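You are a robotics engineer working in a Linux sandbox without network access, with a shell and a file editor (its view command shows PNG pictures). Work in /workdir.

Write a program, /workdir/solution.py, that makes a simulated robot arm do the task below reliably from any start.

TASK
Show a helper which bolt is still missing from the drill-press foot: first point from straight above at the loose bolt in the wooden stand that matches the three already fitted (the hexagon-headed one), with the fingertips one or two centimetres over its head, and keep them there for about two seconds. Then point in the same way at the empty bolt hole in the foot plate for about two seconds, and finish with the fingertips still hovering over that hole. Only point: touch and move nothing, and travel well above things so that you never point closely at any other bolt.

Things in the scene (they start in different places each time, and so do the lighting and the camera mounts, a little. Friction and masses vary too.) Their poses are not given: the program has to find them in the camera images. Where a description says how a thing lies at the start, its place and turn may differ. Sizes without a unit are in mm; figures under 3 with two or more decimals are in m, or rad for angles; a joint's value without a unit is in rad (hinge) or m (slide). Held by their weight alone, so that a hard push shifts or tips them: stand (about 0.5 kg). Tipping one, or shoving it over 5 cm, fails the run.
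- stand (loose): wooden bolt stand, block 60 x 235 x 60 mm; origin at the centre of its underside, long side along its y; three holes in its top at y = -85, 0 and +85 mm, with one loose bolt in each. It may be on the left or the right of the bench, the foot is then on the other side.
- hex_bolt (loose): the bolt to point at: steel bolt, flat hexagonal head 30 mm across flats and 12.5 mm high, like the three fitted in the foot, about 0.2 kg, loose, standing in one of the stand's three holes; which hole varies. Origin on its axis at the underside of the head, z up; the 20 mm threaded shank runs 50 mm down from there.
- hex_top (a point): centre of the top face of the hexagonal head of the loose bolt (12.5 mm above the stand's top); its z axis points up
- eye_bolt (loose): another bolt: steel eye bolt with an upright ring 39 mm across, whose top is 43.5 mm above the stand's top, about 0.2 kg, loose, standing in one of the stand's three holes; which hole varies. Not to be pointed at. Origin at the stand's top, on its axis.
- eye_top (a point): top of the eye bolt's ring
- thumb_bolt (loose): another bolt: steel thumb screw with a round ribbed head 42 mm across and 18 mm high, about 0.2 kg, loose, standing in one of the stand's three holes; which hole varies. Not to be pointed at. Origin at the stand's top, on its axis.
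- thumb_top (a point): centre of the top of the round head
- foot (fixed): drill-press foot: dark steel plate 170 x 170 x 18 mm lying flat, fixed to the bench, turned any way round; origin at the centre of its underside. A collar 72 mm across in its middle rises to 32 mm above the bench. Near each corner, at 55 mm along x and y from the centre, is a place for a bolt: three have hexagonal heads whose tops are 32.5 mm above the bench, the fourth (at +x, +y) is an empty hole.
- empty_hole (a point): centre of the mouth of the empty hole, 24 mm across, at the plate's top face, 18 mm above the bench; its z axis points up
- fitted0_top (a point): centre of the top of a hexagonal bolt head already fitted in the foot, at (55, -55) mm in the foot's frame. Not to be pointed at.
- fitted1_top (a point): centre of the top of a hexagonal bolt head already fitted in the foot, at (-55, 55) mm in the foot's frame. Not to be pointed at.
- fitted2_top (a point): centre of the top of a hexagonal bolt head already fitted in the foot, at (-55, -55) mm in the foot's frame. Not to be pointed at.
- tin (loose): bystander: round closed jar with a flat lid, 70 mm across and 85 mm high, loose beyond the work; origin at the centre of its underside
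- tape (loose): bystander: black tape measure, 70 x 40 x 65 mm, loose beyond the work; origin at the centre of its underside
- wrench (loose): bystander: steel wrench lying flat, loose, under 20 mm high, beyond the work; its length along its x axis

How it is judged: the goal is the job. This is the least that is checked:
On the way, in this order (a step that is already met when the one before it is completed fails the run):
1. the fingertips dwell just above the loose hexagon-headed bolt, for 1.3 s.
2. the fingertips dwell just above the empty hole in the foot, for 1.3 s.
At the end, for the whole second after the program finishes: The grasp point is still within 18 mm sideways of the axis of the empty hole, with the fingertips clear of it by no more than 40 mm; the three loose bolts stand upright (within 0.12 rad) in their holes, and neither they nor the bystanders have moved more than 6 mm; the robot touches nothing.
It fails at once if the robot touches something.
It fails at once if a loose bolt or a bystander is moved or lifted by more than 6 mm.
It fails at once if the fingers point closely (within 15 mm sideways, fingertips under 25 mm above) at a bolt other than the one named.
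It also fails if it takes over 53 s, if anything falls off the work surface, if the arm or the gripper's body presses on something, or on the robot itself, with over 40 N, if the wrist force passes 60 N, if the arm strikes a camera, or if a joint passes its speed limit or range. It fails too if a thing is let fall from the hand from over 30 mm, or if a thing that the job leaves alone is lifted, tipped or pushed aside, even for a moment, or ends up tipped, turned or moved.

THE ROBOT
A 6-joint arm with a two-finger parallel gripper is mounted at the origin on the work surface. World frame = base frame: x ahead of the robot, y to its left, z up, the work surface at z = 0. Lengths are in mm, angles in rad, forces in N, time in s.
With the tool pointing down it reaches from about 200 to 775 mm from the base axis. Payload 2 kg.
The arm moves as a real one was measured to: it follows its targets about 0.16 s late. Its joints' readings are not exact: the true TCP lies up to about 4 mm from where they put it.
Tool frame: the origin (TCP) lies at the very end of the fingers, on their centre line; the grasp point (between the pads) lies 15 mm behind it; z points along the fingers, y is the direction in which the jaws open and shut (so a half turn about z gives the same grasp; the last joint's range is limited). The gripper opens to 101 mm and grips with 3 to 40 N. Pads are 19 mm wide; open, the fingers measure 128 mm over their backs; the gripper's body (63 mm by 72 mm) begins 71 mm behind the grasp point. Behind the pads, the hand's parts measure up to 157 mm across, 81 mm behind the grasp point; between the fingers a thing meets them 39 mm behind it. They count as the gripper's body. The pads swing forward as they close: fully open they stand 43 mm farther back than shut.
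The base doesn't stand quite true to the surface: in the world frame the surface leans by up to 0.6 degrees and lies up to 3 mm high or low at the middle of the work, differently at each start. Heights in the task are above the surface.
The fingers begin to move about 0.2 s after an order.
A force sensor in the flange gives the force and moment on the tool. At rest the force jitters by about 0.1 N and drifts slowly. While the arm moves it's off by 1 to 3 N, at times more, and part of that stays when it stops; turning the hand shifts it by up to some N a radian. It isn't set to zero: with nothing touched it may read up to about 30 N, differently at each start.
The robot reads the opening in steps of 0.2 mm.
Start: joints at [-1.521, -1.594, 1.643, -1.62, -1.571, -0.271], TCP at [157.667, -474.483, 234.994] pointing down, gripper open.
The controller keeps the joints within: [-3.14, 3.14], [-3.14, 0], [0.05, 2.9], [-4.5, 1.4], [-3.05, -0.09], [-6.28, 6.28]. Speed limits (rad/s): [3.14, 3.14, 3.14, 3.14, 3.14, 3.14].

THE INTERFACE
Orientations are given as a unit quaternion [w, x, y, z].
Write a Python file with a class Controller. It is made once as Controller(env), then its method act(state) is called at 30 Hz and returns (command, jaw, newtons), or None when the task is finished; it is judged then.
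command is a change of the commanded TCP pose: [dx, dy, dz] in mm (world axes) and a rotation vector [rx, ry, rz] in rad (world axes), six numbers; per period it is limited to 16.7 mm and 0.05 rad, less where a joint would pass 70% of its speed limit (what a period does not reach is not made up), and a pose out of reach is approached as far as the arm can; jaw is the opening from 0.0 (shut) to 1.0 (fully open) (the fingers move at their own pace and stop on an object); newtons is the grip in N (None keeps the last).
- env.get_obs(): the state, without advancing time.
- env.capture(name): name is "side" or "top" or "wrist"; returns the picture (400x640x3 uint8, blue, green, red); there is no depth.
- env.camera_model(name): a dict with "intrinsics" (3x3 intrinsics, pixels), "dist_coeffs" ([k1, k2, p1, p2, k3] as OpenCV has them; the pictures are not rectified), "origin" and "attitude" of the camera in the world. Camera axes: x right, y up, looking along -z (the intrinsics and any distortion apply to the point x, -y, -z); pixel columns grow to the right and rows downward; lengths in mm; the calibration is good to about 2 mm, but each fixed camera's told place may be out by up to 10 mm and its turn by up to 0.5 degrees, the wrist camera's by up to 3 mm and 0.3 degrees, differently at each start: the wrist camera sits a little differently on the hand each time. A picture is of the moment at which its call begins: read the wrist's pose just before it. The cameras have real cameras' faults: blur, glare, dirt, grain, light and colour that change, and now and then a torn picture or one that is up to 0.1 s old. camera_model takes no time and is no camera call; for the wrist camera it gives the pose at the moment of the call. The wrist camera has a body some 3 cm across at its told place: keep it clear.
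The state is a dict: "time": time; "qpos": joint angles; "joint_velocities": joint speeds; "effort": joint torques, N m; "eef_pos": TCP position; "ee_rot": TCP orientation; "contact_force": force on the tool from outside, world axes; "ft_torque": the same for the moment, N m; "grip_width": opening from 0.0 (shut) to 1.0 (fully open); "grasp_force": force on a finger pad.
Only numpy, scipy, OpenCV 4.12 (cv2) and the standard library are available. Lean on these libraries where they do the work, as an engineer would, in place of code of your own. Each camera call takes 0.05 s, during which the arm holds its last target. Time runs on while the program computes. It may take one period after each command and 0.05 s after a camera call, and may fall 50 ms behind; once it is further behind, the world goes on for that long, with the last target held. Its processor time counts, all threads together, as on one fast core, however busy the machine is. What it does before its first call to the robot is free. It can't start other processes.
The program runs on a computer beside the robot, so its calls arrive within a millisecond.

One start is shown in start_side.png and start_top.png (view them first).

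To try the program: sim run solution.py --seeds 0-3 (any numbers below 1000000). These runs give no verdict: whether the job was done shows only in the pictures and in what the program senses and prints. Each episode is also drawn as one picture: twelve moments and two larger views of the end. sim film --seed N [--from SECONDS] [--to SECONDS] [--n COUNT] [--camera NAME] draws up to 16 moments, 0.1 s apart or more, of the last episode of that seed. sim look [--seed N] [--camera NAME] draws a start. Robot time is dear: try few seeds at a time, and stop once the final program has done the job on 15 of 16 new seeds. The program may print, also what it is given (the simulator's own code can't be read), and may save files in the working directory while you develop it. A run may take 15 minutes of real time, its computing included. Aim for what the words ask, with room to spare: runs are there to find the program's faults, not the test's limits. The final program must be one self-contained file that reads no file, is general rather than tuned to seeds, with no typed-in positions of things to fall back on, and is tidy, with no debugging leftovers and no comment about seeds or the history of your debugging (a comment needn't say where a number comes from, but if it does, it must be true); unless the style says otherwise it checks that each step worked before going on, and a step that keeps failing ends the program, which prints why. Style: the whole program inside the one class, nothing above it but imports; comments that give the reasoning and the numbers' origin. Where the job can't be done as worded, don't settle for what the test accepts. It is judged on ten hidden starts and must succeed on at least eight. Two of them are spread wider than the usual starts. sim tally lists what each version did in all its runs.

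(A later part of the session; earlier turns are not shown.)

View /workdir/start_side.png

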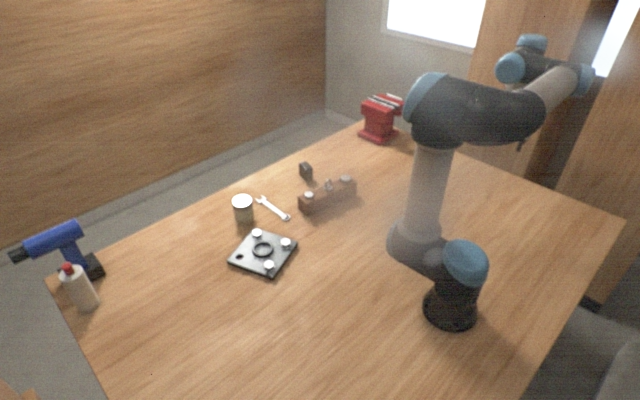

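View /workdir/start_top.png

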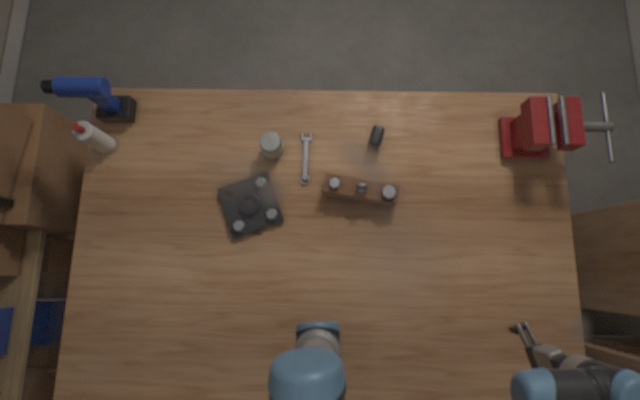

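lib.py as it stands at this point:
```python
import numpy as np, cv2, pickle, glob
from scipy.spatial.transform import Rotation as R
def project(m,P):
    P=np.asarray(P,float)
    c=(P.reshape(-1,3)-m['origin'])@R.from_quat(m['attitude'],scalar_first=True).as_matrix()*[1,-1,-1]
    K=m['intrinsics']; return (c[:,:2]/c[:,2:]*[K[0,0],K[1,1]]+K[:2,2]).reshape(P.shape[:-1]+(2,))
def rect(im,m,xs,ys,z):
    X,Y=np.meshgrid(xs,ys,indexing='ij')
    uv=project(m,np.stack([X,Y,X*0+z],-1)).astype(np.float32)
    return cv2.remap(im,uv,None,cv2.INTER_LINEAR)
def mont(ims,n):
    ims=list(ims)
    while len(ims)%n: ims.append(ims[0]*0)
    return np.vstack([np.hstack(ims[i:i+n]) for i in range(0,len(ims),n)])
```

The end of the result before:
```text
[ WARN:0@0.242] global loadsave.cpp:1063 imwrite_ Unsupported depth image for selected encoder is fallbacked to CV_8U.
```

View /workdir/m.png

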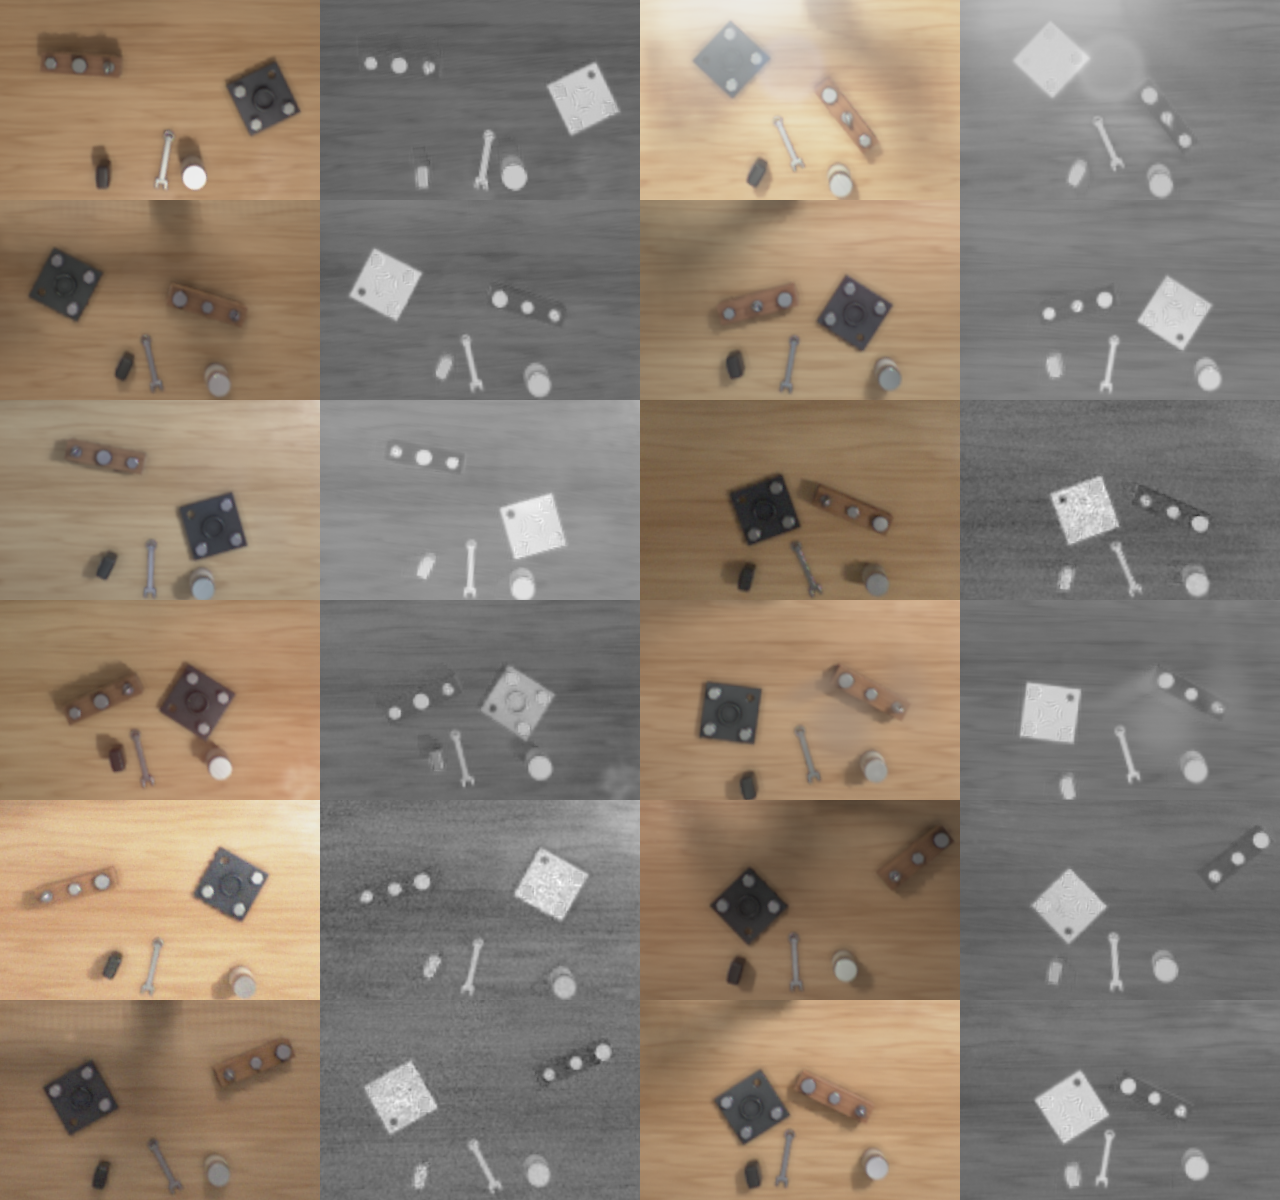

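```bash
cd /workdir; cat > base.py <<'E'
import cv2
import numpy as np
from scipy.spatial.transform import Rotation


class Controller:
    RATE = 30.0
    def __init__(self, env):
        cv2.setNumThreads(1)
        self.env = env
        self.state = env.get_obs()
        self.pos = np.array(self.state["eef_pos"], float)
        self.rot = self.rotation(self.state["ee_rot"])
        self.jaw = 1.0
        self.script = self.job()

    def act(self, state):
        self.state = state
        return next(self.script, None)

    @staticmethod
    def rotation(q):
        return Rotation.from_quat(np.roll(q, -1))

    @staticmethod
    def turn(angle):
        c, s = np.cos(angle), np.sin(angle)
        return np.array([[c, -s], [s, c]])

    def step(self, pos, yaw):
        rot = Rotation.from_euler("xz", [np.pi, yaw])
        command = np.r_[pos - self.pos, (rot * self.rot.inv()).as_rotvec()]
        self.pos, self.rot = np.array(pos), rot
        return command, self.jaw, 5.0

    def hold(self, seconds):
        end = self.state["time"] + seconds
        while self.state["time"] < end:
            yield np.zeros(6), self.jaw, 5.0

    def move(self, goal, yaw, speed=250.):
        def polar(p, a):
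            return np.array([np.hypot(p[0], p[1]), np.arctan2(p[1], p[0]), p[2], a])
        x = self.rot.apply([1, 0, 0])
        a, b = polar(self.pos, np.arctan2(x[1], x[0])), polar(goal, yaw)
        d = b - a
        length = np.linalg.norm([d[0], d[1] * max(a[0], b[0]), d[2]])
        n = int(self.RATE * max(length / speed, abs(d[3]) / 0.6, 0.7))
        for s in (1 - np.cos(np.linspace(0, np.pi, n + 1)[1:])) / 2:
            r, az, z, y = a + s * d
            yield self.step(np.array([r * np.cos(az), r * np.sin(az), z]), y)
        yield from self.hold(0.5)

    def project(self, camera, points):
        local = (points - camera["origin"]) @ self.rotation(camera["attitude"]).as_matrix() * [1, -1, -1]
        k = camera["intrinsics"]
        return local[..., :2] / local[..., 2:] * np.diag(k)[:2] + k[:2, 2]

    def photograph(self, name, count):
        camera = self.env.camera_model(name)
        frames = [self.env.capture(name) for _ in range(count)]
        return camera, np.median(frames, axis=0).astype(np.float32)

    def plan_view(self, view, grid, z):
        camera, image = view
        uv = self.project(camera, np.dstack([grid, np.full(grid.shape[:2], z)]))
        logs = np.log(cv2.remap(image, uv.astype(np.float32), None, cv2.INTER_LINEAR, borderMode=cv2.BORDER_REPLICATE) + 4)
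        return logs[..., 0] - logs[..., 2], logs.mean(axis=2)

    def survey(self, view):
        cell = 3.0
        grid = np.dstack(np.mgrid[150:850:cell, -660:660:cell])
        def at(image, offset):
            m = np.array([[1, 0, -offset[1] / cell], [0, 1, -offset[0] / cell]])
            return cv2.warpAffine(image, m, image.shape[::-1], borderMode=cv2.BORDER_REPLICATE)
        def best(score, angles):
            scores = np.array([score(self.turn(a)) for a in angles])
            k, i, j = np.unravel_index(scores.argmax(), scores.shape)
            return np.r_[grid[i, j], 0, angles[k]], scores[k, i, j], scores.max(0)
        steel, light = self.plan_view(view, grid, 25)
        feat = steel - 0.3*light
        patch = np.dstack(np.mgrid[-48:49, -48:49]) * cell
        def square(turn):
            r = np.abs(patch @ turn).max(axis=2)
            inner, outer = (r > 60) & (r < 85), (r > 87) & (r < 102)
            kernel = inner / inner.sum() - outer / outer.sum()
            return cv2.filter2D(feat, -1, kernel.astype(np.float32), borderType=cv2.BORDER_REPLICATE) * reach
        radius = np.linalg.norm(grid, axis=2)
        reach = (radius > 280) & (radius < 780)
        foot, fs, fm = best(square, np.radians(np.arange(0, 90, 5)))
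        steel, light = self.plan_view(view, grid, 78)
        steel = cv2.GaussianBlur(steel, (0, 0), 1.5)
        ring = np.max([at(steel, self.turn(a) @ [33, 0]) for a in np.radians(np.arange(0, 360, 30))], axis=0)
        spots = (steel - ring) * (np.abs((grid - foot[:2]) @ self.turn(foot[3])).max(axis=2) > 90)
        def row(turn):
            return np.min([at(spots, turn @ [0, y]) for y in (-85, 0, 85)], axis=0) * reach
        stand, ss, sm = best(row, np.radians(np.arange(-90, 90, 3)))
        self.dbg = (fs, fm[np.linalg.norm(grid-foot[:2],axis=2)>100].max(), ss, sm[np.linalg.norm(grid-stand[:2],axis=2)>40].max())
        return foot, stand
E
python3 -c "
from lib import *
from base import Controller
import time
np.set_printoptions(precision=2,suppress=True);cv2.setNumThreads(1)
c=Controller.__new__(Controller)
for f in sorted(glob.glob('data/top_*')):
    d=pickle.load(open(f,'rb'));t=time.time()
    print(f,*c.survey((d['model'],np.median(d['ims'],0).astype(np.float32))),np.array(c.dbg),round(time.time()-t,2))
"
cp base.py probe2.py; cat >> probe2.py <<'E'

    def job(self):
        import pickle
        top = self.photograph('top', 5)
        foot, stand = self.survey(top)
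        D = dict(top=top, foot0=foot, stand0=stand)
        for name, p, z, out in (('foot', foot, 200, 25), ('stand', stand, 170, 0)):
            az = np.arctan2(p[1], p[0]); D[name] = []
            for t in (-100, 0, 100):
                g = np.r_[p[:2] + self.turn(az) @ [out, t], z]
                yield from self.move(g, az)
                print(name, self.state['time'], (self.state['eef_pos'] - g).round(2), np.abs(self.state['joint_velocities']).max())
                D[name].append((self.env.camera_model('wrist'), [self.env.capture('wrist') for _ in range(5)], self.env.camera_model('wrist')))
        self.jaw = 0.
        for i in range(5):
            yield from self.hold(0.4); print(self.state['grip_width'], self.state['grasp_force'], self.state['eef_pos'])
        D['shut'] = (self.env.camera_model('wrist'), [self.env.capture('wrist') for _ in range(3)], self.env.get_obs())
        pickle.dump(D, open('/workdir/data/w_%08d.pkl' % int(abs(top[0]['origin'][0])*1e4), 'wb'))
E
```

```text
data/top_02827904.pkl [546.   312.     0.     0.44] [ 441.  -237.     0.    -0.1] [0.5  0.12 0.41 0.01] 0.21
data/top_02947251.pkl [ 429.   -210.      0.      0.79] [594.   138.     0.    -0.89] [0.23 0.1  0.23 0.01] 0.18
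data/top_03017375.pkl [ 504.   -288.      0.      1.05] [561.   135.     0.    -0.26] [0.49 0.11 0.41 0.01] 0.18
data/top_03027865.pkl [591.   165.     0.     0.96] [ 558.   -126.      0.      0.21] [0.48 0.11 0.45 0.  ] 0.18
data/top_03049092.pkl [633.   159.     0.     0.26] [ 417.   -159.      0.     -0.21] [0.47 0.13 0.37 0.  ] 0.18
data/top_03054257.pkl [ 582.   -108.      0.      0.35] [576.   153.     0.    -0.37] [0.58 0.14 0.4  0.04] 0.22
data/top_03079530.pkl [558.   111.     0.     0.96] [ 546.   -171.      0.      0.42] [0.36 0.09 0.39 0.01] 0.2
data/top_03153172.pkl [ 591.   -213.      0.      1.48] [528.   207.     0.    -0.47] [0.49 0.11 0.25 0.  ] 0.19
data/top_03158952.pkl [507.   213.     0.     1.05] [ 510.   -249.      0.      0.26] [0.5  0.12 0.44 0.02] 0.2
data/top_03308486.pkl [ 570.   -156.      0.      0.79] [420.   345.     0.     0.68] [0.49 0.12 0.39 0.01] 0.19
data/top_03387784.pkl [ 543.   -243.      0.      0.52] [438.   279.     0.     0.37] [0.47 0.11 0.36 0.03] 0.21
data/top_03402378.pkl [ 573.   -147.      0.      0.61] [537.    99.     0.    -0.47] [0.53 0.15 0.47 0.01] 0.2
```

```bash
cd /workdir; sim run probe2.py --seeds 2-3; sim run probe2.py --seeds 8;  sim run probe2.py --seeds 11; python3 -c "
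from lib import *
o=[];p=[]
for f in sorted(glob.glob('data/w_*')):
    d=pickle.load(open(f,'rb'))
    o+=[np.median(d['foot'][0][1],0),np.median(d['stand'][1][1],0)]
    p+=[np.median(d['stand'][0][1],0),np.median(d['shut'][1],0)]
cv2.imwrite('m.png',mont(o,2).astype(np.uint8));cv2.imwrite('m2.png',mont(p,2).astype(np.uint8))
"
```

View /workdir/m.png

View /workdir/m2.png

```text
seed 2: ran (14.06 s, 0.19 s of it while the program computed)
  peaks (forces smoothed over 0.04 s; joint_speed as a share of its limit): {'wrist_N': 0.88, 'joint_speed': 0.21}
  printed:
    foot 3.2417 [-0.02 -0.01 -0.01] 0.0011225440736856095
    foot 4.6917 [-0.   -0.02  0.01] 0.003352831179196824
    foot 6.1417 [-0.01 -0.03 -0.01] 0.0022567349931301595
    stand 7.625 [-0.   -0.02  0.01] 0.0019385508903610764
    stand 9.075 [ 0.   -0.02 -0.01] 0.0027627177406295373
    stand 10.525 [ 0.   -0.03 -0.  ] 0.002749027443054379
    1.000595238095238 0.0 [550.32271764 249.64984279 170.00083369]
    0.5588690476190477 0.0 [550.31795534 249.64886615 169.99500888]
    0.009761904761904763 0.0 [550.32360388 249.64593928 169.9937626 ]
    -0.0 0.0 [550.32352162 249.64592242 170.00083368]
    -0.0 0.0 [550.32271764 249.64984279 170.00083369]
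seed 3: ran (16.12 s, 0.18 s of it while the program computed)
  peaks (forces smoothed over 0.04 s; joint_speed as a share of its limit): {'wrist_N': 0.87, 'joint_speed': 0.21}
  printed:
    foot 4.0667 [-0.01 -0.01 -0.  ] 0.002094823935172594
    foot 5.5167 [ 0.01 -0.02  0.01] 0.002623087175088257
    foot 6.9667 [ 0.01 -0.02 -0.  ] 0.002100936590987176
    stand 9.7167 [ 0.    0.02 -0.  ] 0.0028930372827418198
    stand 11.1667 [-0.   -0.03  0.  ] 0.0020248153653271567
    stand 12.6167 [-0.01 -0.03  0.  ] 0.004202035301043451
    1.000595238095238 0.0 [575.87602889 -75.56777958 169.9921197 ]
    0.5588690476190477 0.0 [575.88063077 -75.56952897 169.99793257]
    0.009761904761904763 0.0 [575.88437156 -75.57095102 169.99913256]
    -0.0 0.0 [575.88579361 -75.56721023 169.99913252]
    -0.0 0.0 [575.88437156 -75.57095102 169.99913256]
seed 2 drawn, picture: /workdir/pics/film_15_2.png
seed 3 drawn, picture: /workdir/pics/film_15_3.png
2 run
seed 8: ran (14.62 s, 0.19 s of it while the program computed)
  peaks (forces smoothed over 0.04 s; joint_speed as a share of its limit): {'wrist_N': 0.87, 'joint_speed': 0.21}
  printed:
    foot 3.0417 [-0.01 -0.01 -0.01] 0.002882599009568963
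    foot 4.4917 [ 0.   -0.02 -0.  ] 0.003526787501242349
    foot 5.9417 [-0.01 -0.02 -0.  ] 0.0022020494730619978
    stand 8.2583 [ 0.02 -0.01 -0.  ] 0.0036754925398115234
    stand 9.7083 [ 0.02 -0.01 -0.  ] 0.0025016649614835115
    stand 11.1583 [ 0.01 -0.01 -0.01] 0.0016757122826341452
    1.000595238095238 0.0 [356.52533997 422.2814094  170.00272096]
    0.6150000000000001 0.0 [356.52130325 422.27849868 169.99691906]
    0.048809523809523817 0.0 [356.52695807 422.27764231 169.99168505]
    -0.0 0.0 [356.52877923 422.27102335 169.99048511]
    -0.0 0.0 [356.52643864 422.27426948 169.99048512]
seed 8 drawn, picture: /workdir/pics/film_16_8.png
1 run
seed 11: ran (13.44 s, 0.17 s of it while the program computed)
  peaks (forces smoothed over 0.04 s; joint_speed as a share of its limit): {'wrist_N': 0.93, 'joint_speed': 0.23}
  printed:
    foot 2.225 [-0.02 -0.02  0.  ] 0.0015323697853477747
    foot 3.675 [-0.02 -0.03  0.  ] 0.003717897396673272
    foot 5.125 [-0.02 -0.02 -0.01] 0.0057120392896910874
    stand 7.0083 [-0.02 -0.02  0.  ] 0.0029744903157574933
    stand 8.4917 [-0.   -0.01 -0.  ] 0.0033638101675798064
    stand 9.9417 [ 0.   -0.02  0.  ] 0.0020261010893630324
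    1.000595238095238 0.0 [571.36148406 235.40907005 169.99292767]
    0.6150000000000001 0.0 [571.36297415 235.4052672  169.9975603 ]
    0.048809523809523817 0.0 [571.36623104 235.40989583 169.99876025]
    -0.0 0.0 [571.36623104 235.40989583 169.99876025]
    -0.0 0.0 [571.36691692 235.40595308 169.99876024]
seed 11 drawn, picture: /workdir/pics/film_17_11.png
1 run
```

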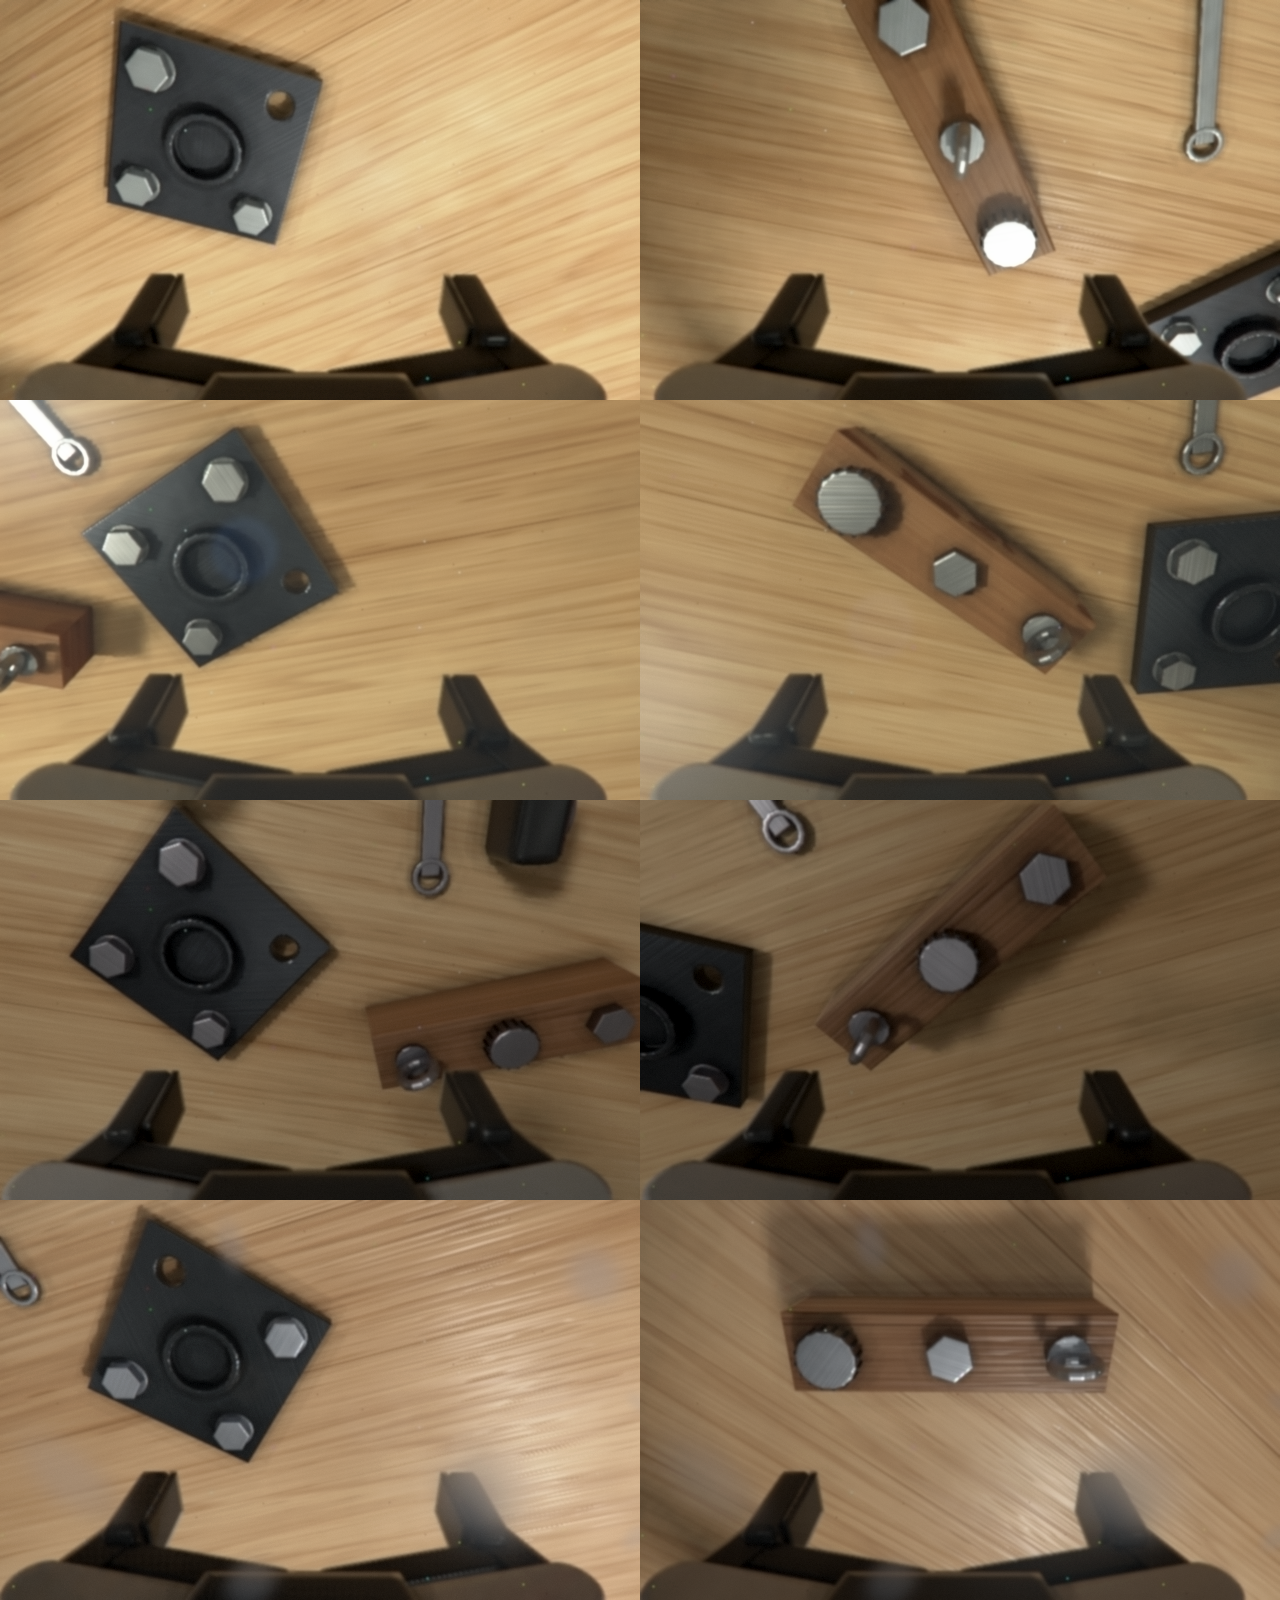

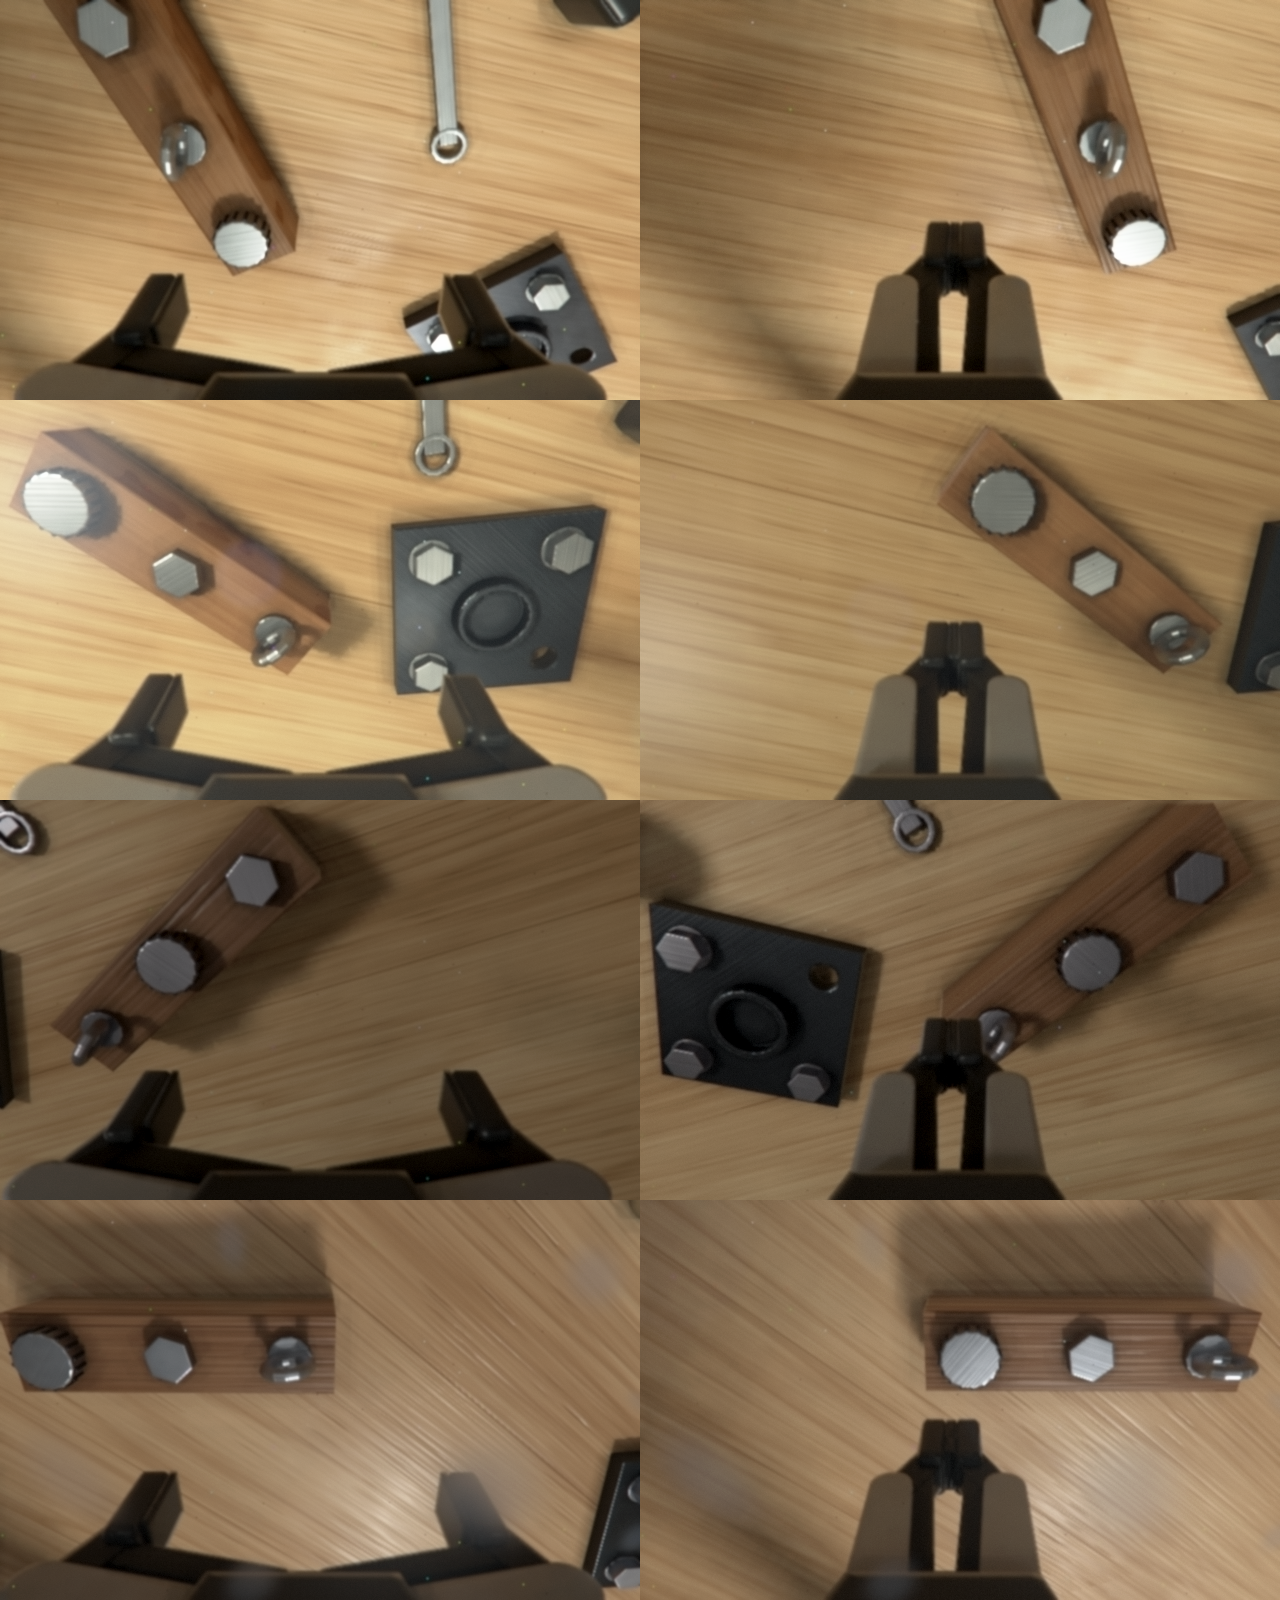

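```bash
cd /workdir; cat > solution.py <<'E'
import cv2
import numpy as np
from scipy import ndimage, optimize
from scipy.spatial.transform import Rotation


class Controller:
    """Point at the loose hexagon bolt, then at the empty hole in the foot.

    The top camera (3 mm a pixel, up to 2 cm out) only tells roughly where the
    foot and the stand are. The wrist camera then looks at each from several
    places, and one hexagon finder does the rest: it picks the loose bolt out
    of three, and finds the three fitted heads, which fix the hole. Heights are
    triangulated too; being measured from the hand, they take in the lean of
    the bench and most of the error of the arm's own readings.

    The job is a generator that yields one command a period. Units: mm, rad, s.
    """

    # From the task description.
    RATE = 30.0
    REACH = 775.0
    ACROSS_FLATS = 30.0
    STAND_PLACES = np.array([[0.0, -85.0], [0.0, 0.0], [0.0, 85.0]])
    LOOSE_TOP = 60.0 + 12.5
    FOOT_PLACES = np.array([[55.0, 55.0], [-55.0, 55.0], [-55.0, -55.0], [55.0, -55.0]])
    PLATE_HALF = 85.0
    PLATE_TOP = 18.0
    FITTED_TOP = 32.5

    GAP = 15.0        # the middle of "one or two centimetres"
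    DWELL = 2.0       # "about two seconds"
    TRAVEL_Z = 190.0  # well above the tallest thing, the eye bolt at 103.5
    SETTLE = 0.45     # the arm's lag (0.16), a stale picture (0.1) and a margin
    GRIP = 5.0        # N; the fingers only close on each other
    BUMP = 10.0       # N; well clear of the sensor's 1 to 3 N error in motion
    ATTEMPTS = 3

    # A hexagon's score is the share of its outline that lies on edges running
    # the right way. A circle of the same size follows about a third of it.
    HEX_SCORE = 0.42
    HEX_LEAD = 0.12   # by which a hexagon must beat any place taken as none

    class Failed(Exception):
        """A step did not work; the message says why."""

    def __init__(self, env):
        cv2.setNumThreads(1)  # every thread's time is charged, so more gain nothing
        self.env = env
        self.state = env.get_obs()
        # Commands are changes of the commanded pose, so keep count of that pose.
        self.pos = np.array(self.state["eef_pos"], float)
        self.rot = self.rotation(self.state["ee_rot"])
        self.jaw = 1.0  # open fingers leave the wrist camera's view free
        self.script = self.job()

    def act(self, state):
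        self.state = state
        try:
            return next(self.script, None)
        except self.Failed as reason:
            print(f"Stopped: {reason}.")
            return None

    # ------------------------------------------------------------------ the job

    def job(self):
        # Measure everything first, so that the pointing is one clear gesture.
        foot, stand = yield from self.retry(self.survey)
        hole = yield from self.retry(self.locate_hole, foot)
        bolt = yield from self.retry(self.locate_bolt, stand)
        yield from self.shut_fingers()
        yield from self.point_at(bolt, "the loose hexagon bolt")
        yield from self.point_at(hole, "the empty hole")

    def retry(self, step, *args):
        for attempt in range(self.ATTEMPTS):
            try:
                return (yield from step(attempt, *args))
            except self.Failed as reason:
                if attempt == self.ATTEMPTS - 1:
                    raise
                print(f"Looking again: {reason}.")

    def survey(self, attempt):
        """Rough xy of the foot's four bolt places and of the stand's three."""
        yield from self.hold(0.5 * attempt)  # give a camera fault time to pass
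        return self.find_places(self.photograph("top"))

    def locate_hole(self, attempt, places):
        views = yield from self.look_at(places, self.FITTED_TOP, attempt)
        return self.find_hole(views, places)

    def locate_bolt(self, attempt, places):
        views = yield from self.look_at(places, self.LOOSE_TOP, attempt)
        return self.find_bolt(views, places)

    def look_at(self, places, z, attempt):
        """Three wrist views of things at height z, along a 200 mm baseline."""
        centre = places.mean(axis=0)
        yaw = self.bearing(centre)
        # The camera sits 98 outside and 173 above the TCP, and sees from straight
        # down to 37 degrees inward, where the open fingers begin. With the TCP 140
        # above the heads, that is 115 either way of a point 20 inside the TCP.
        # A further attempt stands elsewhere, which shifts glare and lens dirt.
        out, height = 20.0 + 10.0 * attempt, z + 140.0 + 30.0 * attempt
        out = min(out, self.REACH - 40.0 - np.linalg.norm(centre))
        stations = [np.r_[centre + self.turn(yaw) @ [out, side + (0, 35, -35)[attempt]], height]
                    for side in (-100.0, 0.0, 100.0)]
        if self.bearing(self.pos) > yaw:
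            stations.reverse()  # begin at the nearer end
        views = []
        for station in stations:
            yield from self.move(station, yaw)
            views.append(self.photograph("wrist"))
        return views

    def shut_fingers(self):
        """Shut fingers make one pointer, and only then are their tips at the TCP."""
        self.jaw = 0.0
        deadline = self.state["time"] + 3.0  # they need about 1.3 s
        while self.state["grip_width"] > 0.02:
            if self.state["time"] > deadline:
                raise self.Failed("the fingers did not shut")
            yield from self.hold(0.1)

    def point_at(self, target, name):
        """Rise, cross at travel height, come straight down and dwell."""
        # Facing outward, the hand stands as it did for the measurement, and has
        # its flat side toward the bystanders beyond the work.
        yaw = self.bearing(target)
        above = np.r_[target[:2], self.TRAVEL_Z]
        if self.pos[2] < self.TRAVEL_Z:
            yield from self.move(np.r_[self.pos[:2], self.TRAVEL_Z], self.yaw())
        yield from self.move(above, yaw)
        unloaded = np.array(self.state["contact_force"])  # the sensor is not zeroed
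        for command in self.move(target + [0.0, 0.0, self.GAP], yaw, speed=80.0):
            yield command
            if np.linalg.norm(self.state["contact_force"] - unloaded) > self.BUMP:
                yield from self.move(above, yaw)
                raise self.Failed(f"felt a touch on the way down to {name}")
        yield from self.hold(self.DWELL)
        print(f"Pointed at {name}, at {np.round(target, 1)}.")

    # ------------------------------------------------------------------- motion

    def move(self, goal, yaw, speed=250.0):
        """Ease to goal, fingers down, at the given mean speed, and check arrival."""
        # Interpolating radius and bearing swings the hand round the base, not past it.
        start, end = (np.array([np.hypot(*p[:2]), self.bearing(p), p[2], turn])
                      for p, turn in ((self.pos, self.yaw()), (goal, yaw)))
        change = end - start
        length = np.linalg.norm(change[:3] * [1.0, max(start[0], end[0]), 1.0])
        # The peak is pi/2 times the mean: 13 mm and 0.03 rad a period at most,
        # inside the limits of 16.7 and 0.05, so no command is cut short.
        periods = int(np.ceil(self.RATE * max(length / speed, abs(change[3]) / 0.6, 0.7)))
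        for share in (1.0 - np.cos(np.linspace(0.0, np.pi, periods + 1)[1:])) / 2.0:
            radius, bearing, z, turn = start + share * change
            pos = np.r_[self.turn(bearing) @ [radius, 0.0], z]
            rot = Rotation.from_euler("xz", [np.pi, turn])
            command = np.r_[pos - self.pos, (rot * self.rot.inv()).as_rotvec()]
            self.pos, self.rot = pos, rot
            yield command, self.jaw, self.GRIP
        for _ in range(self.ATTEMPTS):
            yield from self.hold(self.SETTLE)
            miss = np.linalg.norm(self.state["eef_pos"] - goal)
            if miss < 2.0:
                return
        raise self.Failed(f"the arm stays {miss:.0f} mm from {np.round(goal)}")

    def hold(self, seconds):
        end = self.state["time"] + seconds
        while self.state["time"] < end:
            yield np.zeros(6), self.jaw, self.GRIP

    def yaw(self):
        """The commanded turn of the hand: the bearing of its camera side."""
        return self.bearing(self.rot.apply([1.0, 0.0, 0.0]))

    # ------------------------------------------------- rough search, top camera

    def find_places(self, view):
        """Search all the bench within reach; return the foot's and the stand's places."""
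        cell = 3.0  # about one pixel
        grid = np.dstack(np.mgrid[150:900:cell, -660:660:cell])
        radius = np.linalg.norm(grid, axis=2)
        in_reach = (radius > 280.0) & (radius < self.REACH)  # clear of the arm's own base

        def steel_and_light(z):
            # Log blue over red is higher on steel than on wood, in shadow too.
            logs = np.log(self.plan_view(view, grid, z) + 4.0)  # the 4 tames black pixels
            return logs[..., 0] - logs[..., 2], logs.mean(axis=2)

        def best_pose(score, degrees, name):
            turns = [self.turn(angle) for angle in np.radians(degrees)]
            scores = np.array([score(turn) * in_reach for turn in turns])
            k, i, j = np.unravel_index(scores.argmax(), scores.shape)
            if scores[k, i, j] < 0.08:  # steel on wood gives 0.2 to 0.6
                raise self.Failed(f"the top camera does not show the {name}")
            return grid[i, j], turns[k]

        # The foot: a square, steelier and darker inside its rim than just outside.
        steel, light = steel_and_light(self.PLATE_TOP)
        dark_steel = steel - 0.3 * light
        window = np.dstack(np.mgrid[-48:49, -48:49]) * cell

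        def square(turn):
            beyond = np.abs(window @ turn).max(axis=2) - self.PLATE_HALF
            inner, outer = (beyond > -25) & (beyond < 0), (beyond > 2) & (beyond < 17)
            return cv2.filter2D(dark_steel, -1, inner / inner.sum() - outer / outer.sum())

        foot, foot_turn = best_pose(square, np.arange(0, 90, 3), "foot")

        # The stand is wood on wood, so look for its bolts: a row of three steel
        # spots, each with wood all round it 33 mm out (the widest head reaches 21).
        steel = cv2.GaussianBlur(steel_and_light(self.LOOSE_TOP)[0], (0, 0), 1.5)
        around = np.max([self.shifted(steel, self.turn(angle) @ [33.0 / cell, 0.0])
                         for angle in np.radians(np.arange(0, 360, 30))], axis=0)
        off_foot = np.abs((grid - foot) @ foot_turn).max(axis=2) > self.PLATE_HALF
        spots = (steel - around) * off_foot

        def row(turn):
            return np.min([self.shifted(spots, turn @ p / cell) for p in self.STAND_PLACES], axis=0)

        stand, stand_turn = best_pose(row, np.arange(0, 180, 3), "stand")
        return foot + self.FOOT_PLACES @ foot_turn.T, stand + self.STAND_PLACES @ stand_turn.T

    # ------------------------------------------- fine measurement, wrist camera

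    def find_bolt(self, views, places):
        """The centre of the top of the one hexagonal head in the stand."""
        return self.find_heads(views, places, self.LOOSE_TOP, 1, "stand")[0]

    def find_hole(self, views, places):
        """The mouth of the hole: the fourth corner of the fitted heads' square."""
        heads = self.find_heads(views, places, self.FITTED_TOP, 3, "foot")
        # The head nearest their mean is the one diagonally across from the hole.
        across, a, b = heads[np.argsort(np.linalg.norm(heads - heads.mean(axis=0), axis=1)), :2]
        sides = np.linalg.norm([a - across, b - across, (a - b) / np.sqrt(2.0)], axis=1)
        if np.abs(sides - np.ptp(self.FOOT_PLACES)).max() > 4.0:
            raise self.Failed("the heads seen on the foot are not at the corners of its square")
        return np.r_[a + b - across, heads[:, 2].mean() - self.FITTED_TOP + self.PLATE_TOP]

    def find_heads(self, views, places, z, count, name):
        """The tops of the `count` hexagons that stand out among the places."""
        found = sorted((self.find_hexagon(views, p, z) for p in places), key=lambda f: -f[0])
        scores, tops = map(np.array, zip(*found))
        if scores[count - 1] < max(self.HEX_SCORE, scores[count] + self.HEX_LEAD):
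            raise self.Failed(f"cannot tell the hexagon heads in the {name} (scores {scores.round(2)})")
        # Bench (3, and 2 by its lean), arm (4) and camera (3) explain 12 mm at most.
        if np.abs(tops[:count, 2] - z).max() > 12.0:
            raise self.Failed(f"a head in the {name} is not at the height it should be")
        return tops[:count]

    def find_hexagon(self, views, place, z):
        """Score and centre of the level hexagon near (place, z) that best fits all views."""
        cell, half = 0.75, 64  # a pixel or a little less; 48 mm: a head and the top camera's error
        grid = place + np.dstack(np.mgrid[-half:half + 1, -half:half + 1]) * cell
        normals = np.radians(np.arange(0, 180, 5))
        maps = []
        for view in views:
            gradient = self.gradient(self.plan_view(view, grid, z))
            energy = (gradient ** 2).sum(axis=(2, 3))
            # Faint and strong edges count alike once they are above the grain.
            scale = energy + 0.25 * np.median(energy) + 1e-3
            pairs = []
            for normal in normals:
                # cos^32 of the angle to the edge: halved at 12 degrees.
                aligned = (((gradient @ self.turn(normal)[:, 0].astype(np.float32)) ** 2).sum(axis=2) / (energy + 1e-6)) ** 16
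                aligned *= energy / (energy + 2 * np.median(energy) + 1e-3)
                kernel = np.zeros((51, 51), np.float32)
                flats = self.hexagon(normal, self.ACROSS_FLATS)[0][::3].reshape(-1, 2)
                np.add.at(kernel, tuple(np.rint(flats / cell + 25).astype(int).T), 1.0 / len(flats))
                pairs.append(cv2.filter2D(aligned, -1, kernel))
            # A hexagon is three pairs of opposite flats, 60 degrees apart.
            maps.append(np.reshape(pairs, (3, -1) + energy.shape).mean(axis=0))

        # A head that is higher than z is seen shifted away from each camera.
        rises = np.arange(-12.0, 12.1, 2.0)
        slants = [(place - cam["origin"][:2]) / (cam["origin"][2] - z) for cam, _ in views]
        scores = np.mean([[[self.shifted(layer, slant * rise / cell) for layer in layers] for rise in rises]
                          for layers, slant in zip(maps, slants)], axis=0)
        scores *= np.linalg.norm(grid - place, axis=2) < 30.0
        r, k, i, j = np.unravel_index(scores.argmax(), scores.shape)
        return scores[r, k, i, j], self.refine_hexagon(views, np.r_[grid[i, j], z + rises[r]], normals[k])

    def refine_hexagon(self, views, centre, angle):
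        """Slide the outline onto the steepest part of the edges, finer than a pixel."""
        def cost(p):  # shift in x, y, z, then turn (mm at the flats) and growth
            outline, normals = self.hexagon(angle + p[3] / 15.0, self.ACROSS_FLATS + p[4])
            straddle = centre[:2] + p[:2] + np.array([outline - 0.6 * normals, outline + 0.6 * normals])
            total = 0.0
            for camera, image in views:
                pixels = self.project(camera, straddle, centre[2] + p[2])
                rows_cols = pixels[..., 1], pixels[..., 0]
                inside, outside = np.stack([ndimage.map_coordinates(image[..., c], rows_cols, order=1, mode="nearest")
                                            for c in range(3)], axis=-1)
                # The root keeps one glinting flat from outweighing the others.
                total += np.sqrt(np.linalg.norm((inside - outside).mean(axis=1), axis=1)).sum()
            return -total

        simplex = np.vstack([np.zeros(5), 0.7 * np.eye(5)])
        fit = optimize.minimize(cost, simplex[0], method="Nelder-Mead",
                                options={"initial_simplex": simplex, "xatol": 0.05, "fatol": 0.02, "maxfev": 250})
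        self.dbg.append(fit.x)
        return centre + fit.x[:3]

    # ----------------------------------------------------- pictures and geometry

    def photograph(self, name):
        """A view: (camera model, picture). The median of five drops grain and torn frames."""
        camera = self.env.camera_model(name)
        frames = [self.env.capture(name) for _ in range(5)]
        return camera, np.median(frames, axis=0).astype(np.float32)

    def project(self, camera, xy, z):
        """Pixels of points xy at height z. Neither camera used has any distortion."""
        points = np.concatenate([xy, np.full(xy.shape[:-1] + (1,), z)], axis=-1)
        local = (points - camera["origin"]) @ self.rotation(camera["attitude"]).as_matrix() * [1, -1, -1]
        pixels = local @ camera["intrinsics"].T
        return pixels[..., :2] / pixels[..., 2:]

    def plan_view(self, view, grid, z):
        """The picture laid onto a grid at height z: rows along x, columns along y."""
        camera, image = view
        pixels = self.project(camera, grid, z).astype(np.float32)
        return cv2.remap(image, pixels, None, cv2.INTER_LINEAR, borderMode=cv2.BORDER_REPLICATE)

    @staticmethod
    def gradient(image):
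        """Slopes indexed [row, column, colour, along rows or along columns]."""
        smooth = cv2.GaussianBlur(image, (0, 0), 0.8)
        return np.stack([cv2.Scharr(smooth, -1, 0, 1), cv2.Scharr(smooth, -1, 1, 0)], axis=-1)

    @staticmethod
    def shifted(image, offset):
        """At each cell, the image's value `offset` (rows, columns) farther on."""
        matrix = np.array([[1.0, 0.0, -offset[1]], [0.0, 1.0, -offset[0]]])
        return cv2.warpAffine(image, matrix, image.shape[::-1], borderMode=cv2.BORDER_REPLICATE)

    @staticmethod
    def hexagon(angle, across_flats):
        """Points along the six flats, short of the blurred corners, and their normals."""
        angles = angle + np.arange(6)[:, None] * np.pi / 3.0
        normals = np.dstack([np.cos(angles), np.sin(angles)])
        along = np.dstack([-np.sin(angles), np.cos(angles)]) * np.linspace(-0.48, 0.48, 15)[:, None]
        return (normals + along) * across_flats / 2.0, normals

    @staticmethod
    def rotation(quaternion):
        return Rotation.from_quat(np.roll(quaternion, -1))  # scipy has w last

    @staticmethod
    def turn(angle):
        return np.array([[np.cos(angle), -np.sin(angle)], [np.sin(angle), np.cos(angle)]])

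    @staticmethod
    def bearing(point):
        return np.arctan2(point[1], point[0])
E
cat > ev.py <<'E'
from lib import *
from solution import Controller
import time
np.set_printoptions(precision=2,suppress=True,linewidth=150);cv2.setNumThreads(1)
c=Controller.__new__(Controller);c.dbg=[]
for f in sorted(glob.glob('data/w_*')):
    d=pickle.load(open(f,'rb'));print(f)
    m,_,o=d['shut'];T=c.rotation(o['ee_rot'])
    print(m['intrinsics'].ravel()[[0,2,4,5]],m['dist_coeffs'],d['top'][0]['dist_coeffs'],T.inv().apply(m['origin']-o['eef_pos']),(T.inv()*c.rotation(m['attitude'])).as_euler('xyz',degrees=True),project(m,o['eef_pos']+T.apply([9.5,0,0])))
    for n,P,z in zip(('foot','stand'),c.find_places(d['top']),(32.5,72.5)):
        V=[(m,np.median(i,0).astype(np.float32)) for m,i,_ in d[n]]
        for p in P:
            t=time.time();s,x=c.find_hexagon(V,p,z);print(n,'%.2f'%s,x-np.r_[p,z],c.dbg[-1],'%.2f'%(time.time()-t))
E
python3 ev.py
```

```text
data/w_02947251.pkl
[406.78 319.79 406.78 202.99] [0. 0. 0. 0. 0.] [-0.  0.  0.  0.  0.] [  98.28    3.25 -173.28] [154.56  -0.    90.02] [313.06 214.95]
foot 0.84 [ 3.22 -3.12 -6.6 ] [ 0.22 -0.12 -0.6   0.71 -0.09] 0.25
foot 0.84 [ 6.2  -7.08 -6.12] [ 0.2  -0.33 -0.12  0.52  0.19] 0.24
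foot 0.21 [ 10.16  -4.08 -19.72] [-1.84 -1.08 -7.72  3.49 -3.9 ] 0.27
foot 0.81 [ 6.93 -0.17 -5.6 ] [ 0.18  0.58 -1.6   0.83  0.24] 0.25
stand 0.77 [13.25 -2.35 -5.54] [ 0.5  -0.1   0.46 -0.31  0.19] 0.25
stand 0.28 [ 12.31  -2.24 -10.08] [ 0.31  0.01 -0.08  0.28  0.49] 0.26
stand 0.22 [10.45 -2.13 -1.36] [-5.3  -5.13 -1.36  1.49  9.19] 0.29
data/w_03054257.pkl
[406.78 319.79 406.78 202.99] [0. 0. 0. 0. 0.] [-0.  0.  0.  0.  0.] [  98.28    3.25 -173.29] [154.56  -0.    90.02] [313.06 214.95]
foot 0.86 [-8.93  0.61 -4.27] [ 0.07 -0.14 -0.27  0.14 -0.01] 0.25
foot 0.83 [-9.73  1.23 -4.92] [-0.73  0.48 -0.92  0.25  0.63] 0.27
foot 0.22 [-17.28 -23.19 -15.7 ] [-3.03 -0.69 -3.7  -1.51 -0.46] 0.32
foot 0.83 [-9.53 -0.88 -2.84] [ 0.22 -0.13 -0.84  0.07 -0.14] 0.28
stand 0.22 [-20.07  -0.35   6.11] [ 0.93 -4.1   2.11  2.84  1.77] 0.27
stand 0.83 [-14.44  -1.8   -1.78] [-0.19 -0.3   0.22 -0.15 -0.38] 0.26
stand 0.27 [-12.75  -3.34  -8.51] [ 0.   -0.34 -0.51 -0.21 -0.3 ] 0.26
data/w_03079530.pkl
[406.78 319.79 406.78 202.99] [0. 0. 0. 0. 0.] [-0.  0.  0.  0.  0.] [  98.28    3.25 -173.28] [154.55  -0.    90.02] [313.06 214.95]
foot 0.83 [ 0.08  9.43 -2.99] [-0.67  0.43 -0.99 -0.6  -0.11] 0.26
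foot 0.80 [ 1.74  7.76 -3.96] [ 0.24  0.26  0.04 -0.41 -0.03] 0.24
foot 0.22 [  4.08 -16.99 -17.67] [-0.42 -2.74 -5.67 -2.74  0.97] 0.27
foot 0.81 [ 1.43 10.86 -2.26] [-0.07 -0.39 -2.26 -0.5  -0.3 ] 0.26
stand 0.84 [-0.86  4.62 -3.62] [-0.11  0.12  0.38  0.13 -0.24] 0.25
stand 0.21 [1.85 1.9  2.15] [-1.15 -0.35  2.15  0.79  1.69] 0.28
stand 0.30 [ -2.73   5.3  -10.02] [-0.48  0.8  -2.02  0.43  0.36] 0.26
data/w_03308486.pkl
[406.78 319.79 406.78 202.99] [0. 0. 0. 0. 0.] [-0.  0.  0.  0.  0.] [  98.28    3.25 -173.28] [154.56  -0.    90.02] [313.06 214.96]
foot 0.89 [ 2.35  3.11 -2.25] [ 0.1   0.11 -0.25 -0.09  0.49] 0.25
foot 0.84 [ 1.62  2.89 -1.58] [ 0.12 -0.11  0.42 -0.11  0.04] 0.23
foot 0.85 [ 1.34  1.9  -1.61] [-0.16 -0.35 -1.61 -0.19 -0.47] 0.26
foot 0.17 [ 29.57   6.18 -12.84] [ 1.07  0.18 -0.84  1.76  0.26] 0.27
stand 0.27 [-0.04  1.93 -6.31] [ 0.71  0.43 -0.31 -0.64 -0.33] 0.25
stand 0.86 [-0.65  1.61 -2.02] [ 0.1   0.11 -0.02  0.34  0.03] 0.24
stand 0.24 [-2.35  2.35  3.81] [ 5.15  3.85 -0.19 -0.81 11.45] 0.28
```

```bash
cd /workdir; cp solution.py probe3.py; cat >> probe3.py <<'E'

    def go(self, pos, rot):
        p0, r0 = self.pos, self.rot; rv = (rot * r0.inv()).as_rotvec()
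        n = int(30 * max(np.linalg.norm(pos - p0) / 220, np.linalg.norm(rv) / 0.7, 0.7))
        for s in (1 - np.cos(np.linspace(0, np.pi, n + 1)[1:])) / 2:
            p, r = p0 + s * (pos - p0), Rotation.from_rotvec(s * rv) * r0
            c = np.r_[p - self.pos, (r * self.rot.inv()).as_rotvec()]; self.pos, self.rot = p, r
            yield c, self.jaw, 5.
        yield from self.hold(.45)

    def job(self):
        import pickle
        top = self.photograph('top')
        foot, stand = self.find_places(top)
        c = foot.mean(0); az = self.bearing(c)
        yield from self.move(np.r_[c, 200], az)
        V = []
        for side, z, yaw, tx, ty in [(-100,200,0,0,0),(100,200,0,0,0),(150,330,0,0,0),(-150,330,0,0,0),(-70,120,0,0,0),(70,120,0,0,0),
                                     (0,200,0,-.45,0),(0,200,0,.45,0),(0,200,0,0,-.4),(0,200,0,0,.15),(0,200,1.3,0,0),(0,200,-1.3,0,0),(0,200,0,0,0)]:
            G = Rotation.from_euler('z', az) * Rotation.from_euler('zxy', [yaw, tx, ty])
            yield from self.go(np.r_[c, 30] + G.apply([5 if z<150 else 20, side, z - 30]), G * Rotation.from_euler('x', np.pi))
            V.append((self.photograph('wrist'), self.env.get_obs()))
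        yield from self.shut_fingers(); yield from self.hold(.4)
        pickle.dump(dict(top=top, V=V, foot=foot, shut=self.photograph('wrist')), open('/workdir/data/b_%08d.pkl' % int(abs(top[0]['origin'][0])*1e4), 'wb'))
E
sim run probe3.py --seeds 11; sim run probe3.py --seeds 2-3
cat > ba.py <<'E'
from lib import *
from solution import Controller
from scipy.optimize import least_squares
np.set_printoptions(precision=2,suppress=True,linewidth=150);cv2.setNumThreads(1)
c=Controller.__new__(Controller);c.dbg=[]
for f in sorted(glob.glob('data/b_*')):
    d=pickle.load(open(f,'rb'));print(f);V=[v for v,o in d['V']]
    for i,n in ((2,'z330'),(0,'z200'),(4,'z120'),(6,'tilt x'),(8,'tilt y'),(10,'yaw')):
        r=[c.find_hexagon(V[i:i+2],p,32.5) for p in d['foot']]
        H=np.array([x for s,x in r if s>.55]);print(n,H[:,2]-32.5,H.mean(0))
        if i==0:H0=H
    obs=[]
    for i,v in enumerate(V):
        for j,h in enumerate(H0):
            u=project(v[0],h)
            if not(30<u[1]<250 and 30<u[0]<610):continue
            s,x=c.find_hexagon([v],h[:2],h[2])
            if s>.6: obs.append((i,j,project(v[0],x)))
    def res(p):
        o=[]
        for i,j,u in obs:
            m=dict(V[i][0]);T=c.rotation(d['V'][i][1]['ee_rot'])
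            m['origin']=m['origin']+T.apply(p[9:12]);m['attitude']=(c.rotation(m['attitude'])*R.from_rotvec(np.radians(p[12:15]))).as_quat(scalar_first=True)
            K=m['intrinsics'].copy();K[[0,1],[0,1]]*=1+p[15]/100;m['intrinsics']=K
            o+=list(project(m,H0[j]+p[3*j:3*j+3])-u)
        return np.array(o)
    s=least_squares(res,np.zeros(16));p=s.x;sd=np.sqrt(np.diag(np.linalg.inv(s.jac.T@s.jac)))*s.fun.std()
    H=H0+p[:9].reshape(3,3)
    print(len(obs),'rms',s.fun.std().round(2),'z',H[:,2]-32.5,H.mean(0),'cam',p[9:12],'rot',p[12:15],'f%',p[15].round(2),'\n sd',sd[[2,9,10,11,12,13,14,15]],np.linalg.norm(H-np.roll(H,1,0),axis=1))
E
python3 ba.py
```

```text
seed 11: ran (31.22 s, 0.23 s of it while the program computed)
  peaks (forces smoothed over 0.04 s; joint_speed as a share of its limit): {'wrist_N': 1.47, 'joint_speed': 0.46}
seed 11 drawn, picture: /workdir/pics/film_18_11.png
1 run
seed 2: ran (32.15 s, 0.23 s of it while the program computed)
  peaks (forces smoothed over 0.04 s; joint_speed as a share of its limit): {'wrist_N': 1.48, 'joint_speed': 0.56}
seed 3: ran (32.92 s, 0.23 s of it while the program computed)
  peaks (forces smoothed over 0.04 s; joint_speed as a share of its limit): {'wrist_N': 1.47, 'joint_speed': 0.53}
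seed 2 drawn, picture: /workdir/pics/film_20_2.png
seed 3 drawn, picture: /workdir/pics/film_20_3.png
2 run
data/b_02947251.pkl
z330 [-9.13 -8.06 -8.18] [ 437.51 -188.16   24.04]
z200 [-6.98 -6.03 -5.87] [ 437.46 -187.55   26.21]
z120 [-6.   -5.23 -4.67] [ 437.53 -187.03   27.2 ]
tilt x [-7.35 -6.9  -5.65] [ 436.73 -187.22   25.87]
tilt y [-3.42 -4.58 -2.04] [ 437.85 -188.14   29.16]
yaw [ 7.69  7.94 10.14] [ 443.12 -189.4    41.09]
39 rms 1.38 z [-10.13  -7.92  -8.81] [ 442.9  -188.16   23.55] cam [6.93 0.08 6.58] rot [-0.57  0.39 -0.35] f% -1.17 
 sd [1.33 1.65 1.27 3.78 0.24 0.18 0.16 1.07] [110.55 111.   156.19]
data/b_03054257.pkl
z330 [-5.93 -6.37 -4.19] [586.36 -87.28  27.  ]
z200 [-4.37 -5.33 -2.86] [586.02 -86.99  28.31]
z120 [-3.53 -4.38 -2.34] [585.85 -86.64  29.08]
tilt x [-4.44 -5.7  -4.07] [585.83 -86.96  27.76]
tilt y [-0.93 -3.02 -0.93] [586.98 -87.45  30.87]
yaw [8.47 7.75 8.33] [590.51 -88.08  40.68]
36 rms 1.06 z [-4.2  -4.48 -2.78] [591.31 -86.97  28.68] cam [4.3  3.45 0.92] rot [-0.05  0.63 -0.14] f% -0.15 
 sd [1.01 1.28 1.03 3.19 0.2  0.15 0.12 0.9 ] [111.34 110.58 156.67]
data/b_03079530.pkl
z330 [-4.42 -6.72 -3.41] [556.44 146.17  27.65]
z200 [-2.95 -4.28 -2.4 ] [556.61 145.63  29.29]
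z120 [-1.97 -3.17 -1.34] [556.69 145.51  30.34]
tilt x [-5.3  -6.96 -4.15] [555.49 145.71  27.03]
tilt y [-2.88 -5.17 -0.72] [556.64 145.66  29.57]
yaw [3.74 1.26 3.63] [558.77 144.91  35.37]
37 rms 2.18 z [-2.22 -4.01 -1.25] [558.98 145.93  30.01] cam [2.96 1.35 0.19] rot [-0.31  0.18 -0.47] f% -0.35 
 sd [2.04 2.49 2.07 6.18 0.41 0.3  0.25 1.77] [111.02 110.65 157.48]
```

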